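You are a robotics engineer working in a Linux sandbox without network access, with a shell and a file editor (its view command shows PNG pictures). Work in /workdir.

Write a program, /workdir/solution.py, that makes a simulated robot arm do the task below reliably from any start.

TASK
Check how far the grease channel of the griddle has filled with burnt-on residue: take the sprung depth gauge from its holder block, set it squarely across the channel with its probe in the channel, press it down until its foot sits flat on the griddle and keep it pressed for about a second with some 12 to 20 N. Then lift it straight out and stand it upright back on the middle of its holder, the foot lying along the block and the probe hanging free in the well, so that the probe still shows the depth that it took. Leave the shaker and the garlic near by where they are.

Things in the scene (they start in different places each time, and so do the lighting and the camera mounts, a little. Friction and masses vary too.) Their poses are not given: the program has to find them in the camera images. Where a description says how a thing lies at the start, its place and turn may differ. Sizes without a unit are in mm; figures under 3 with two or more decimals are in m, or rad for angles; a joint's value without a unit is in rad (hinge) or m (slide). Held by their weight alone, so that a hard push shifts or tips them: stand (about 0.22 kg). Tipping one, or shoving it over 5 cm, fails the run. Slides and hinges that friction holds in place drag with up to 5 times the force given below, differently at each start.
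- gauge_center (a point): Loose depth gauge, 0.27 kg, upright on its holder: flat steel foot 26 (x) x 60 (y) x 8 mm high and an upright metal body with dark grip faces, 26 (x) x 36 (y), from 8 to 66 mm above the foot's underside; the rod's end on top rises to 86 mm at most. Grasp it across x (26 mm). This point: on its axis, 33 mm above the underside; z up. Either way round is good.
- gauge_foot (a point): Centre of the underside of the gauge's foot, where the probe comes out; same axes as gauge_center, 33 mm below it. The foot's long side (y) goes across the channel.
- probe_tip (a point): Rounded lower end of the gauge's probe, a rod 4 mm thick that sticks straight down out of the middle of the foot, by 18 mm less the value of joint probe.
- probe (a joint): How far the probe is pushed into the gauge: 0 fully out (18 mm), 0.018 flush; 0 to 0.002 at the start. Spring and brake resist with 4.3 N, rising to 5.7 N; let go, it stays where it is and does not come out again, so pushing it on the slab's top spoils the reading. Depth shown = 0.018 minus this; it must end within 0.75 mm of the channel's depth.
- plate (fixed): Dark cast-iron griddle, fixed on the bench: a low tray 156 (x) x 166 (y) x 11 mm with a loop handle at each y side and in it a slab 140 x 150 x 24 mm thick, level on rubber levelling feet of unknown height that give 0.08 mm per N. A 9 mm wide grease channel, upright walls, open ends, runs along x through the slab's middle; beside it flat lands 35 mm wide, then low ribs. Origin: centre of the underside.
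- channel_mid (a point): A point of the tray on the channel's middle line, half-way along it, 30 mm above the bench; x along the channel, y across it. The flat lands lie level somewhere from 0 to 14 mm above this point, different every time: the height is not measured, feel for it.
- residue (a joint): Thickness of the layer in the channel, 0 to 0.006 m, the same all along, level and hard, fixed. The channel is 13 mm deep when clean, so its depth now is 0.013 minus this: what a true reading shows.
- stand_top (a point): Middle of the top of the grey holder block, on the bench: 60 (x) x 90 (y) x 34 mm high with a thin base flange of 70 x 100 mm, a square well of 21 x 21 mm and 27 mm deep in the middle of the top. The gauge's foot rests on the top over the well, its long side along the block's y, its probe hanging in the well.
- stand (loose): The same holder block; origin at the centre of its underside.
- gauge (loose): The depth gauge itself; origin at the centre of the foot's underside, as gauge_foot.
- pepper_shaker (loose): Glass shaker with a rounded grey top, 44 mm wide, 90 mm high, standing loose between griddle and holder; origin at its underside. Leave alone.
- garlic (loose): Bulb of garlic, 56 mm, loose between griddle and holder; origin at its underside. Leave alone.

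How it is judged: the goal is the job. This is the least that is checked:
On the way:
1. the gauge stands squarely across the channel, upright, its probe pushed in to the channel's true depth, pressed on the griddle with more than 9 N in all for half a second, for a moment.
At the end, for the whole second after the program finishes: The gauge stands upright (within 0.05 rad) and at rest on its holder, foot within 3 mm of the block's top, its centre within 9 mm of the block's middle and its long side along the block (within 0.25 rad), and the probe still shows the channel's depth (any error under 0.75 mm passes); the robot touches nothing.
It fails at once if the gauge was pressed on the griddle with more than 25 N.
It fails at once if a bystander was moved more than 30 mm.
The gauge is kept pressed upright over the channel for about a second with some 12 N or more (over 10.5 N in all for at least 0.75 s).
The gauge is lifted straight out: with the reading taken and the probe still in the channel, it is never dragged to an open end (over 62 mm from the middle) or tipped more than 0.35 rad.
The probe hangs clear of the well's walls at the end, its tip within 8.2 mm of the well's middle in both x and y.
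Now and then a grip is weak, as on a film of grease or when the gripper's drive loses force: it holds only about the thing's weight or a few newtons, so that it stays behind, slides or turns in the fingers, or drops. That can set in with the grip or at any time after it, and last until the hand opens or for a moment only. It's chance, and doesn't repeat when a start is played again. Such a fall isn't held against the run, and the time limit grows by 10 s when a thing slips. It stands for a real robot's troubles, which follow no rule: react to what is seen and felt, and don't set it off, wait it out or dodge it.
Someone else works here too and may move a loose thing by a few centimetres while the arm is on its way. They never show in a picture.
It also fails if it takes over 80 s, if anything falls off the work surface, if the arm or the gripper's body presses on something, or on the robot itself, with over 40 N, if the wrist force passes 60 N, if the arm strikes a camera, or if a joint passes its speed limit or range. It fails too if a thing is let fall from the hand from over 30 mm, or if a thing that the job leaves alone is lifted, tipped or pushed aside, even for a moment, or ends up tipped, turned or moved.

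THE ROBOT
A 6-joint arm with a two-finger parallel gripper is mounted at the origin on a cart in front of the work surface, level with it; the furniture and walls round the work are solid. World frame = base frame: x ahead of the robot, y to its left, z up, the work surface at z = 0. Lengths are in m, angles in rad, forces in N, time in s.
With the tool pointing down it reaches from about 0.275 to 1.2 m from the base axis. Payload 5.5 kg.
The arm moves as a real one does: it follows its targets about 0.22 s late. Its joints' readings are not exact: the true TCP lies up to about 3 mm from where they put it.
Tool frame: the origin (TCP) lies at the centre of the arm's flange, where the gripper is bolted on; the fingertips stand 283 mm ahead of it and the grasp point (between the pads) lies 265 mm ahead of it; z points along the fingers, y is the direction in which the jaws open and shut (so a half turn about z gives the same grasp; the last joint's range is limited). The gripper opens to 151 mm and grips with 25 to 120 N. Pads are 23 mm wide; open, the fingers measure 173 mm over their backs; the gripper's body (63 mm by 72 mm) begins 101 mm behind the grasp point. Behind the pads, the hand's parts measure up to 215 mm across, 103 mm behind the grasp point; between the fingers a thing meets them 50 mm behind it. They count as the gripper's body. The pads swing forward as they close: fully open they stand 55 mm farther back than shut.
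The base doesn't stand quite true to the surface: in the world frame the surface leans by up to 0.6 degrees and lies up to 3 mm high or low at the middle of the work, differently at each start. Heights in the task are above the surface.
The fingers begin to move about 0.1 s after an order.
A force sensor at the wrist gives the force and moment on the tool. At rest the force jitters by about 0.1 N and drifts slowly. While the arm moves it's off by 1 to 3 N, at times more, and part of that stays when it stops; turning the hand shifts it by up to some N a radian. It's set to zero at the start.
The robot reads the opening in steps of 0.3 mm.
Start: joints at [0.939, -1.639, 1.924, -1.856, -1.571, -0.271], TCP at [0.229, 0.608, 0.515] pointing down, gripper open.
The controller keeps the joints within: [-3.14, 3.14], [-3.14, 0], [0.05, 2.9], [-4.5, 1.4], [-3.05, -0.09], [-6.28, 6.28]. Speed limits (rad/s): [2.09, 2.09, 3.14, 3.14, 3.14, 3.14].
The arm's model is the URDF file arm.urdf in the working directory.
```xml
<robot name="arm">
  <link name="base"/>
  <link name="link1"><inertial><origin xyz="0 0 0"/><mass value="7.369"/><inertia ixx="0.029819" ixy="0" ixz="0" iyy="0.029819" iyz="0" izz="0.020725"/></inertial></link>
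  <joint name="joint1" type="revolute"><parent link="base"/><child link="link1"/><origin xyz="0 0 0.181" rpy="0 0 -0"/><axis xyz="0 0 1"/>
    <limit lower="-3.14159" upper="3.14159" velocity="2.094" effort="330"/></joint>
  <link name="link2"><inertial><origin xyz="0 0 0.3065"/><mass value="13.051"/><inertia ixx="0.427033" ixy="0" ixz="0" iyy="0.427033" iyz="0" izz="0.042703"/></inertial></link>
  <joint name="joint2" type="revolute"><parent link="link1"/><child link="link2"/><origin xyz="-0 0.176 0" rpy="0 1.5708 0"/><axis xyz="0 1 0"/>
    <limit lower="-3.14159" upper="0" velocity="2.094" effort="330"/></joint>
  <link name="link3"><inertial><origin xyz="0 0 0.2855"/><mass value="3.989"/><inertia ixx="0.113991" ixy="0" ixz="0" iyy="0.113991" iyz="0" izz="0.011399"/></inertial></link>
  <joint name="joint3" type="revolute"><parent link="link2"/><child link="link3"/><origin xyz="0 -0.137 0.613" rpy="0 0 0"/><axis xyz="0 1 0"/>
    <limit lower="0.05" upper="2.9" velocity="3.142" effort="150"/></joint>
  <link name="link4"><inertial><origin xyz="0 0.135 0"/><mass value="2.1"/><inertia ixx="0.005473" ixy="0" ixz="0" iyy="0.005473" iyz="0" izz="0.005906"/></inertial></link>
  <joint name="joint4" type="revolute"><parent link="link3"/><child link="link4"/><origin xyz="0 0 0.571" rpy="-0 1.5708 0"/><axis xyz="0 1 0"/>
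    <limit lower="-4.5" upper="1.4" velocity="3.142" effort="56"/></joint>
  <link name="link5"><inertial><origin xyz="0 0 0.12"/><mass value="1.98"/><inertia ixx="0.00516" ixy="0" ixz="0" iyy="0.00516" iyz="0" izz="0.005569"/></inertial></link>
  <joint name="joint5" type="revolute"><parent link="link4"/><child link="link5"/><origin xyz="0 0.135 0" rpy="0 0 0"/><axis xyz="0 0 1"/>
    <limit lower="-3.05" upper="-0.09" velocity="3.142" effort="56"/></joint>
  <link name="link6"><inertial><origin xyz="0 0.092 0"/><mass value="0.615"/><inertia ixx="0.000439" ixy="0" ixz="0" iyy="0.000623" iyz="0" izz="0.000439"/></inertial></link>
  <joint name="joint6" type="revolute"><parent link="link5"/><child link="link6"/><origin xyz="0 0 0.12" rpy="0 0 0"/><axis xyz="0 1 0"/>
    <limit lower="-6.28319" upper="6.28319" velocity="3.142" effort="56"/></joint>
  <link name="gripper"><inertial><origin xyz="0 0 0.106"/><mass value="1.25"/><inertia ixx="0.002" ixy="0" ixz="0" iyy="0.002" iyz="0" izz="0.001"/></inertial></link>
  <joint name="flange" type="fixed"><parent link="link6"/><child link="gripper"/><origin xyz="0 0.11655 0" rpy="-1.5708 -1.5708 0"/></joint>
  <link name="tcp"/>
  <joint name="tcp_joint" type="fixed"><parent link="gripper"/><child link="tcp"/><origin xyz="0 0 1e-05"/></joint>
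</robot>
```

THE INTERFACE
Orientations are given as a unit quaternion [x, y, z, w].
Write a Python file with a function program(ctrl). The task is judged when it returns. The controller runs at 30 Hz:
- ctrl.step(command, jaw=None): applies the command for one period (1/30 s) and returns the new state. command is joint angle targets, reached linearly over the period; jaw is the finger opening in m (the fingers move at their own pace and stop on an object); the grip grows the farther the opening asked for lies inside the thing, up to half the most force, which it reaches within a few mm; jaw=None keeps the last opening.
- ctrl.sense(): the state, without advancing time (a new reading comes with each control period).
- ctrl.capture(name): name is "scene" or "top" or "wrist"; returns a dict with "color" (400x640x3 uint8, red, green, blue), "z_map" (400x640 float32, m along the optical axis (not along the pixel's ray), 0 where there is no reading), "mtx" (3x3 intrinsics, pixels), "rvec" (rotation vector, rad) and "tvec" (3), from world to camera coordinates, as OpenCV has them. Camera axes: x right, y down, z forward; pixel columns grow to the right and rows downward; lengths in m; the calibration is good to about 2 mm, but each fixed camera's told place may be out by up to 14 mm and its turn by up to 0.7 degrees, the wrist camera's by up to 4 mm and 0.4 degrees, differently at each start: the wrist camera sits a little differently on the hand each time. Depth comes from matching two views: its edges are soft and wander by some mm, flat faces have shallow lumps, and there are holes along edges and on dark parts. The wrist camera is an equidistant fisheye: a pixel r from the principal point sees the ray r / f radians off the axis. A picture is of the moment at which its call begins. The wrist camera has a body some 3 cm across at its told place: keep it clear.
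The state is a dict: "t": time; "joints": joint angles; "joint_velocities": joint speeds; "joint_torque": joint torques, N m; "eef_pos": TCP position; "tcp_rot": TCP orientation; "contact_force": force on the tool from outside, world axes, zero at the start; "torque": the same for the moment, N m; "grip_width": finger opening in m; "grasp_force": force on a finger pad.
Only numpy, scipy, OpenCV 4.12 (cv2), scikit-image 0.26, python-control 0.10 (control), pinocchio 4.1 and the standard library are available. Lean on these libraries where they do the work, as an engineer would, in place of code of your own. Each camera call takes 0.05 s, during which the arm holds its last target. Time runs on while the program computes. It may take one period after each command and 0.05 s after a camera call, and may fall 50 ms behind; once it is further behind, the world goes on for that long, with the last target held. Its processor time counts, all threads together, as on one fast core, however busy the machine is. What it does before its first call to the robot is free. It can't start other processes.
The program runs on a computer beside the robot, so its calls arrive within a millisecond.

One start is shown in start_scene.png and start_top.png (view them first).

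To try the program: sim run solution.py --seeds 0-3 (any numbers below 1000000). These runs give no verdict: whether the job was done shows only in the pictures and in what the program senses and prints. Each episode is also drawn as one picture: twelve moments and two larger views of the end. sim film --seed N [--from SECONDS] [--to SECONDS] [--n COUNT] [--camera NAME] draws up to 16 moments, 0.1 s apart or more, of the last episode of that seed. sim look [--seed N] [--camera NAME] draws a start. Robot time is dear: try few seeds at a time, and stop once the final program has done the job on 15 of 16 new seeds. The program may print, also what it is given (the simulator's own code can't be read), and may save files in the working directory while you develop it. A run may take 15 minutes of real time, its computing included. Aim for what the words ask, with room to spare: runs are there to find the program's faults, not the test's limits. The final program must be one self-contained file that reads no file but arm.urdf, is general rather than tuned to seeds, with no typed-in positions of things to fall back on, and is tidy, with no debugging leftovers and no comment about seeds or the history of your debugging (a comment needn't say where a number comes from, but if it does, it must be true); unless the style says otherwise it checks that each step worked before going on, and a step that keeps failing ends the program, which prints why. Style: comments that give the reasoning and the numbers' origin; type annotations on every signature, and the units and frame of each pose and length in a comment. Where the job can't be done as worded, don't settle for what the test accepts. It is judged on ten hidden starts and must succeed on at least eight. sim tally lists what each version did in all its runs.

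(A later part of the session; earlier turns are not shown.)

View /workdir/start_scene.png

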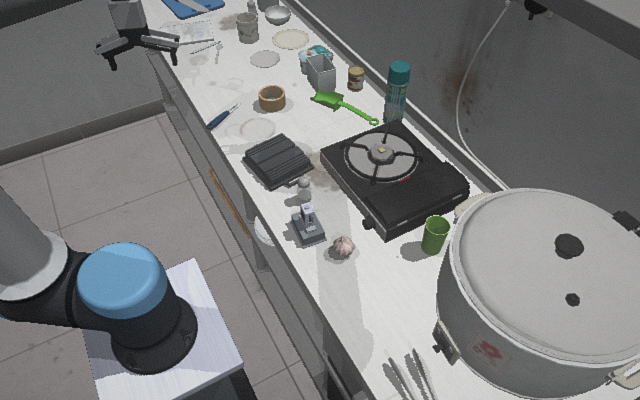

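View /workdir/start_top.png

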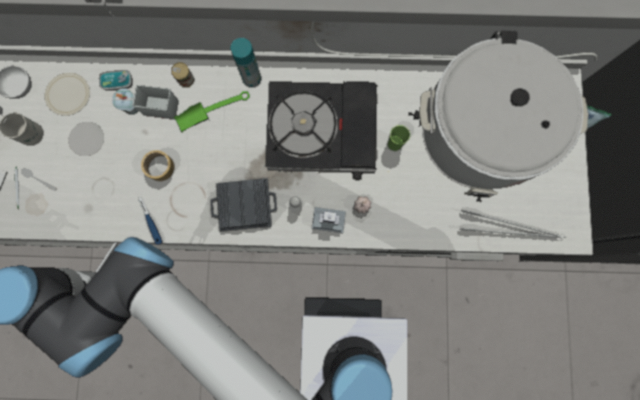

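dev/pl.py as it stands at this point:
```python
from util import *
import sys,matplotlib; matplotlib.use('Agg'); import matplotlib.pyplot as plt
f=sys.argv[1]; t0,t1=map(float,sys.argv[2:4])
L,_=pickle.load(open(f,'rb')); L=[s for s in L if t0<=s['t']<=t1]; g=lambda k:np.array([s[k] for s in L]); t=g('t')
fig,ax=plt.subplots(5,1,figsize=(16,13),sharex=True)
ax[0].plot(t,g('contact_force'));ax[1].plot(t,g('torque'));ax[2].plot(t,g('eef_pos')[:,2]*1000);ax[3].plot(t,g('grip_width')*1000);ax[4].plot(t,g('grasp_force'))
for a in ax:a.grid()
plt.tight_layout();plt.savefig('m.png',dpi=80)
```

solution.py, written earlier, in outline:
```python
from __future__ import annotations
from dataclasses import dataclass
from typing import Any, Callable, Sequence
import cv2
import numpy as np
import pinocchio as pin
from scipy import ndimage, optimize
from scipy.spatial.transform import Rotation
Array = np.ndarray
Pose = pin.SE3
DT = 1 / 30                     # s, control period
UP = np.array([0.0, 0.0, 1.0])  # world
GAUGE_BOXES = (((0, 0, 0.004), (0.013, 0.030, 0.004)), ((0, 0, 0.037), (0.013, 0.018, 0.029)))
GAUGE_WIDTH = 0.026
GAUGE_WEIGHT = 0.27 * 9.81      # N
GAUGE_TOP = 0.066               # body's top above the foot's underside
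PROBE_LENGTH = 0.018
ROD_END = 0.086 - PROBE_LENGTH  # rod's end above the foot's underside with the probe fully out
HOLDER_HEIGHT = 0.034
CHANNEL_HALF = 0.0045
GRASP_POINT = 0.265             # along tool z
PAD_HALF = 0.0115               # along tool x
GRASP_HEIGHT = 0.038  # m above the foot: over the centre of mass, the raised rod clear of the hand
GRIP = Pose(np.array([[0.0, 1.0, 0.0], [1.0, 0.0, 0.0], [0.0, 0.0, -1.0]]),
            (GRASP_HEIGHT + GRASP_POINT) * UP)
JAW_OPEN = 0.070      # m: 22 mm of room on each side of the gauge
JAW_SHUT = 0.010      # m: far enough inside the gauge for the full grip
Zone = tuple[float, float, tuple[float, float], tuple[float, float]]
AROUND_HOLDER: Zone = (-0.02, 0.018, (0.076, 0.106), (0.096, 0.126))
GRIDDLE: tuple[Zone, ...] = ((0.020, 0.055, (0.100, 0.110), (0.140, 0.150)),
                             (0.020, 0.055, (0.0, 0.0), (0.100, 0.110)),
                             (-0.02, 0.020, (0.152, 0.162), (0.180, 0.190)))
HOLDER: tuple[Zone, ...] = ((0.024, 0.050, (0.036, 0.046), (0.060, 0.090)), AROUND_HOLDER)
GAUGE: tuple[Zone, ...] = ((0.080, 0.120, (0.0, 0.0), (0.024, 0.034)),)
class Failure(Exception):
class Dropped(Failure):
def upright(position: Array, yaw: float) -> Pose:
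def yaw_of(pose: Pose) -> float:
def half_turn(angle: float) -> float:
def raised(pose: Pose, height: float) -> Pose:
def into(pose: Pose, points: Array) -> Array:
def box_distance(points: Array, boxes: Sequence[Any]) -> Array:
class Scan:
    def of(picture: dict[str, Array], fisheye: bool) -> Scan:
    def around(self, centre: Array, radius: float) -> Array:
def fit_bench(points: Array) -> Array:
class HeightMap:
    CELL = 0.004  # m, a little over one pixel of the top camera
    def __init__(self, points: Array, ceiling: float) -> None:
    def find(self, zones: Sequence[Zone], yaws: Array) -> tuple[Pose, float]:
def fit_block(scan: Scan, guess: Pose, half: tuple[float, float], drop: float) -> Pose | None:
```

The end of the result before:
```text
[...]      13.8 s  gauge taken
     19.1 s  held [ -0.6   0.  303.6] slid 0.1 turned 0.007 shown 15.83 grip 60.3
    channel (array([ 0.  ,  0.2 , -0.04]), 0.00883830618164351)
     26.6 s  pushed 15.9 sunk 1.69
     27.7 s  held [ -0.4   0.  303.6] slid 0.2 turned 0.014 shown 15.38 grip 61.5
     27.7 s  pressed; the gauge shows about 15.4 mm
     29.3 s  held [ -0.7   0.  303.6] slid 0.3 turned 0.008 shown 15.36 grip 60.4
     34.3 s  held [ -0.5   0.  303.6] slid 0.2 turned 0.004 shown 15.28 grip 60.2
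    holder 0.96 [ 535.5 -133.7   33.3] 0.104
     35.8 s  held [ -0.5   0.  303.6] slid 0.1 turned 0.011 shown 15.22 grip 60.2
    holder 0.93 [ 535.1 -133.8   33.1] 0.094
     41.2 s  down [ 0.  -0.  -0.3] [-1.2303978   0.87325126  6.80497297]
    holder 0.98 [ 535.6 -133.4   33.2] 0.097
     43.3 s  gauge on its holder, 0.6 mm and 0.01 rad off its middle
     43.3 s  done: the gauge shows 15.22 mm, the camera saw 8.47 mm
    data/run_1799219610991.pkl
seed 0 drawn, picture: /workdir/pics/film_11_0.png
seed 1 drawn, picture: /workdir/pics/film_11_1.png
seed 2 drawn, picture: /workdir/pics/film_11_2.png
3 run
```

```bash
cd /workdir; python dev/pl.py data/run_1799219610991.pkl 10 43; cat > dev/f.py <<'E'
import sys; sys.path.insert(0,'.')
from solution import *
import pickle,matplotlib; matplotlib.use('Agg'); import matplotlib.pyplot as plt
L,P=pickle.load(open(sys.argv[1],'rb')); idx=[int(i) for i in sys.argv[2:]]
print([(i,round(p['s']['t'],1)) for i,p in enumerate(P)])
fig,ax=plt.subplots(2,len(idx),figsize=(20,12))
for j,i in enumerate(idx):
    p=P[i]; s=p['s']; T=Pose(Rotation.from_quat(s['tcp_rot']).as_matrix(),s['eef_pos'])*GRIP.inverse()
    g=into(T,Scan.of(p,True).points)*1000; k=(abs(g[:,0]-1)<6)&(abs(g[:,1])<50)&(g[:,2]<100)&(g[:,2]>-100)
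    ax[0,j].imshow(p['color'][160:270,240:330],interpolation='nearest'); ax[1,j].plot(g[k,1],g[k,2],'.',ms=2); ax[1,j].grid(); ax[1,j].set_title(s['t'])
plt.tight_layout();plt.savefig('m1.png',dpi=80)
E
python dev/f.py data/run_1799219610991.pkl 5 7 8 9 11
```

View /workdir/m.png

View /workdir/m1.png

```text
[(0, 0.0), (1, 3.1), (2, 7.3), (3, 9.9), (4, 12.0), (5, 13.8), (6, 19.1), (7, 27.7), (8, 29.3), (9, 34.3), (10, 35.8), (11, 43.3)]
```

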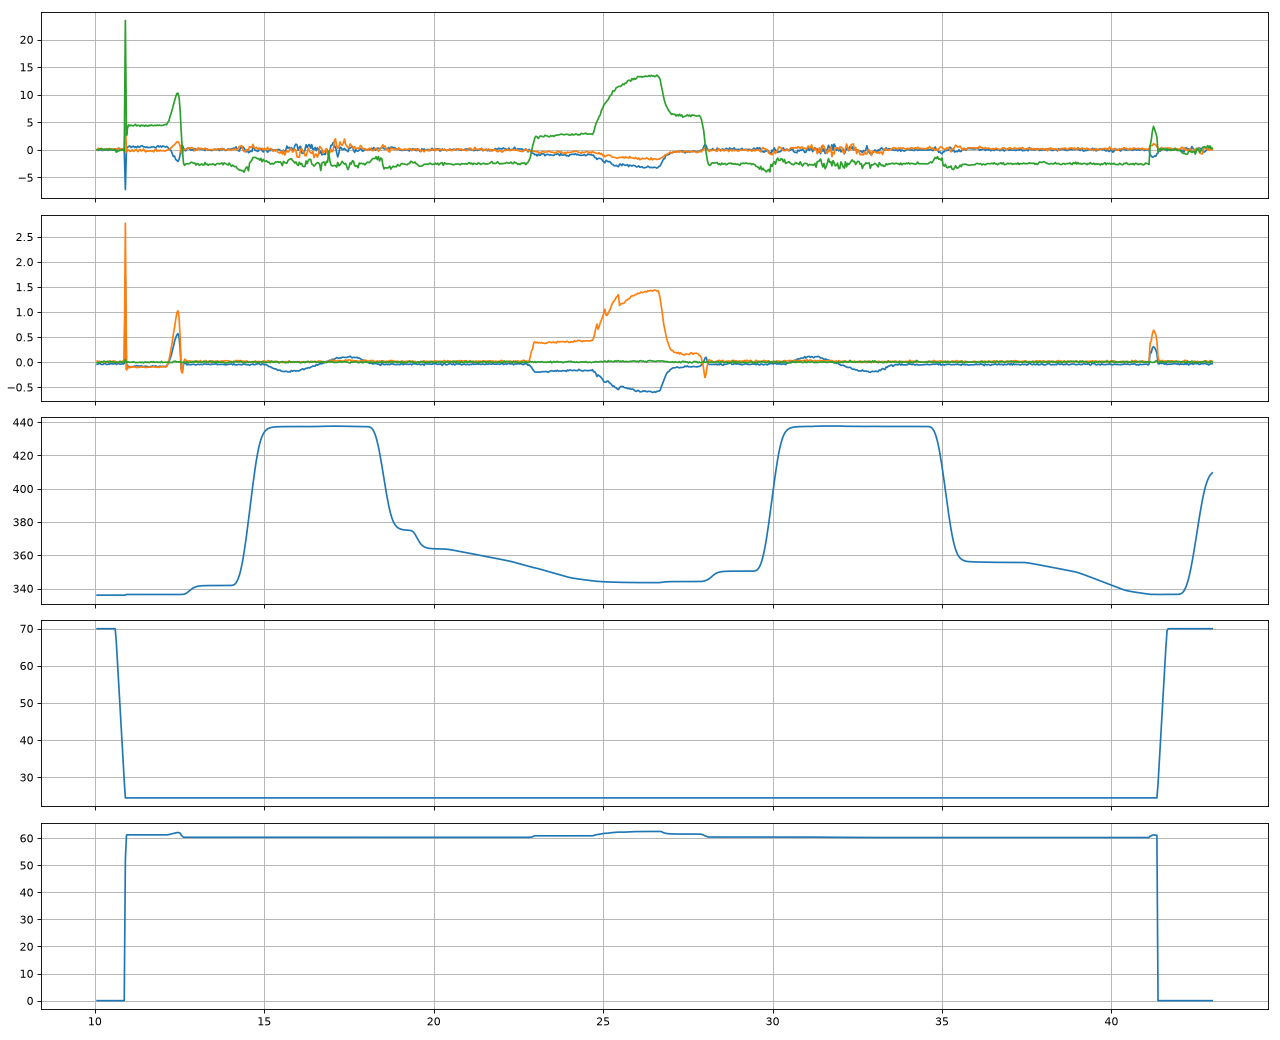

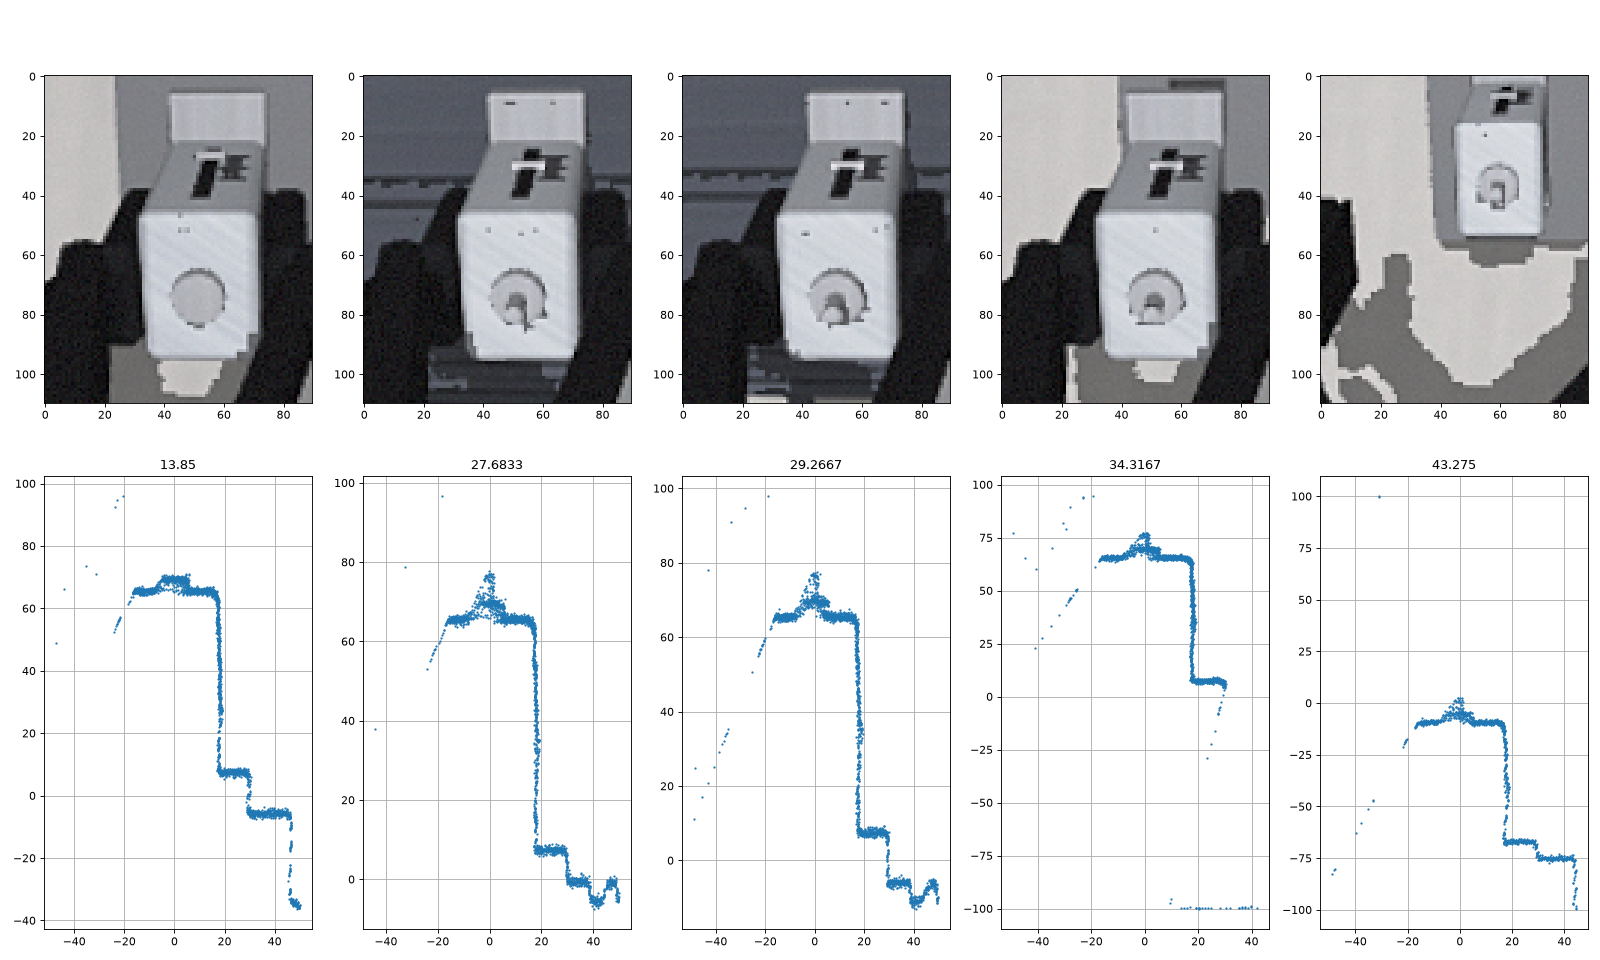

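```bash
cd /workdir; python dev/pl.py data/run_1799219612871.pkl 20 30; python dev/f.py data/run_1799219612871.pkl 6 7 8 9
```

View /workdir/m.png

View /workdir/m1.png

```text
[(0, 0.0), (1, 3.1), (2, 7.5), (3, 10.4), (4, 12.5), (5, 14.3), (6, 20.0), (7, 27.5), (8, 29.0), (9, 34.5), (10, 35.9), (11, 43.5)]
```

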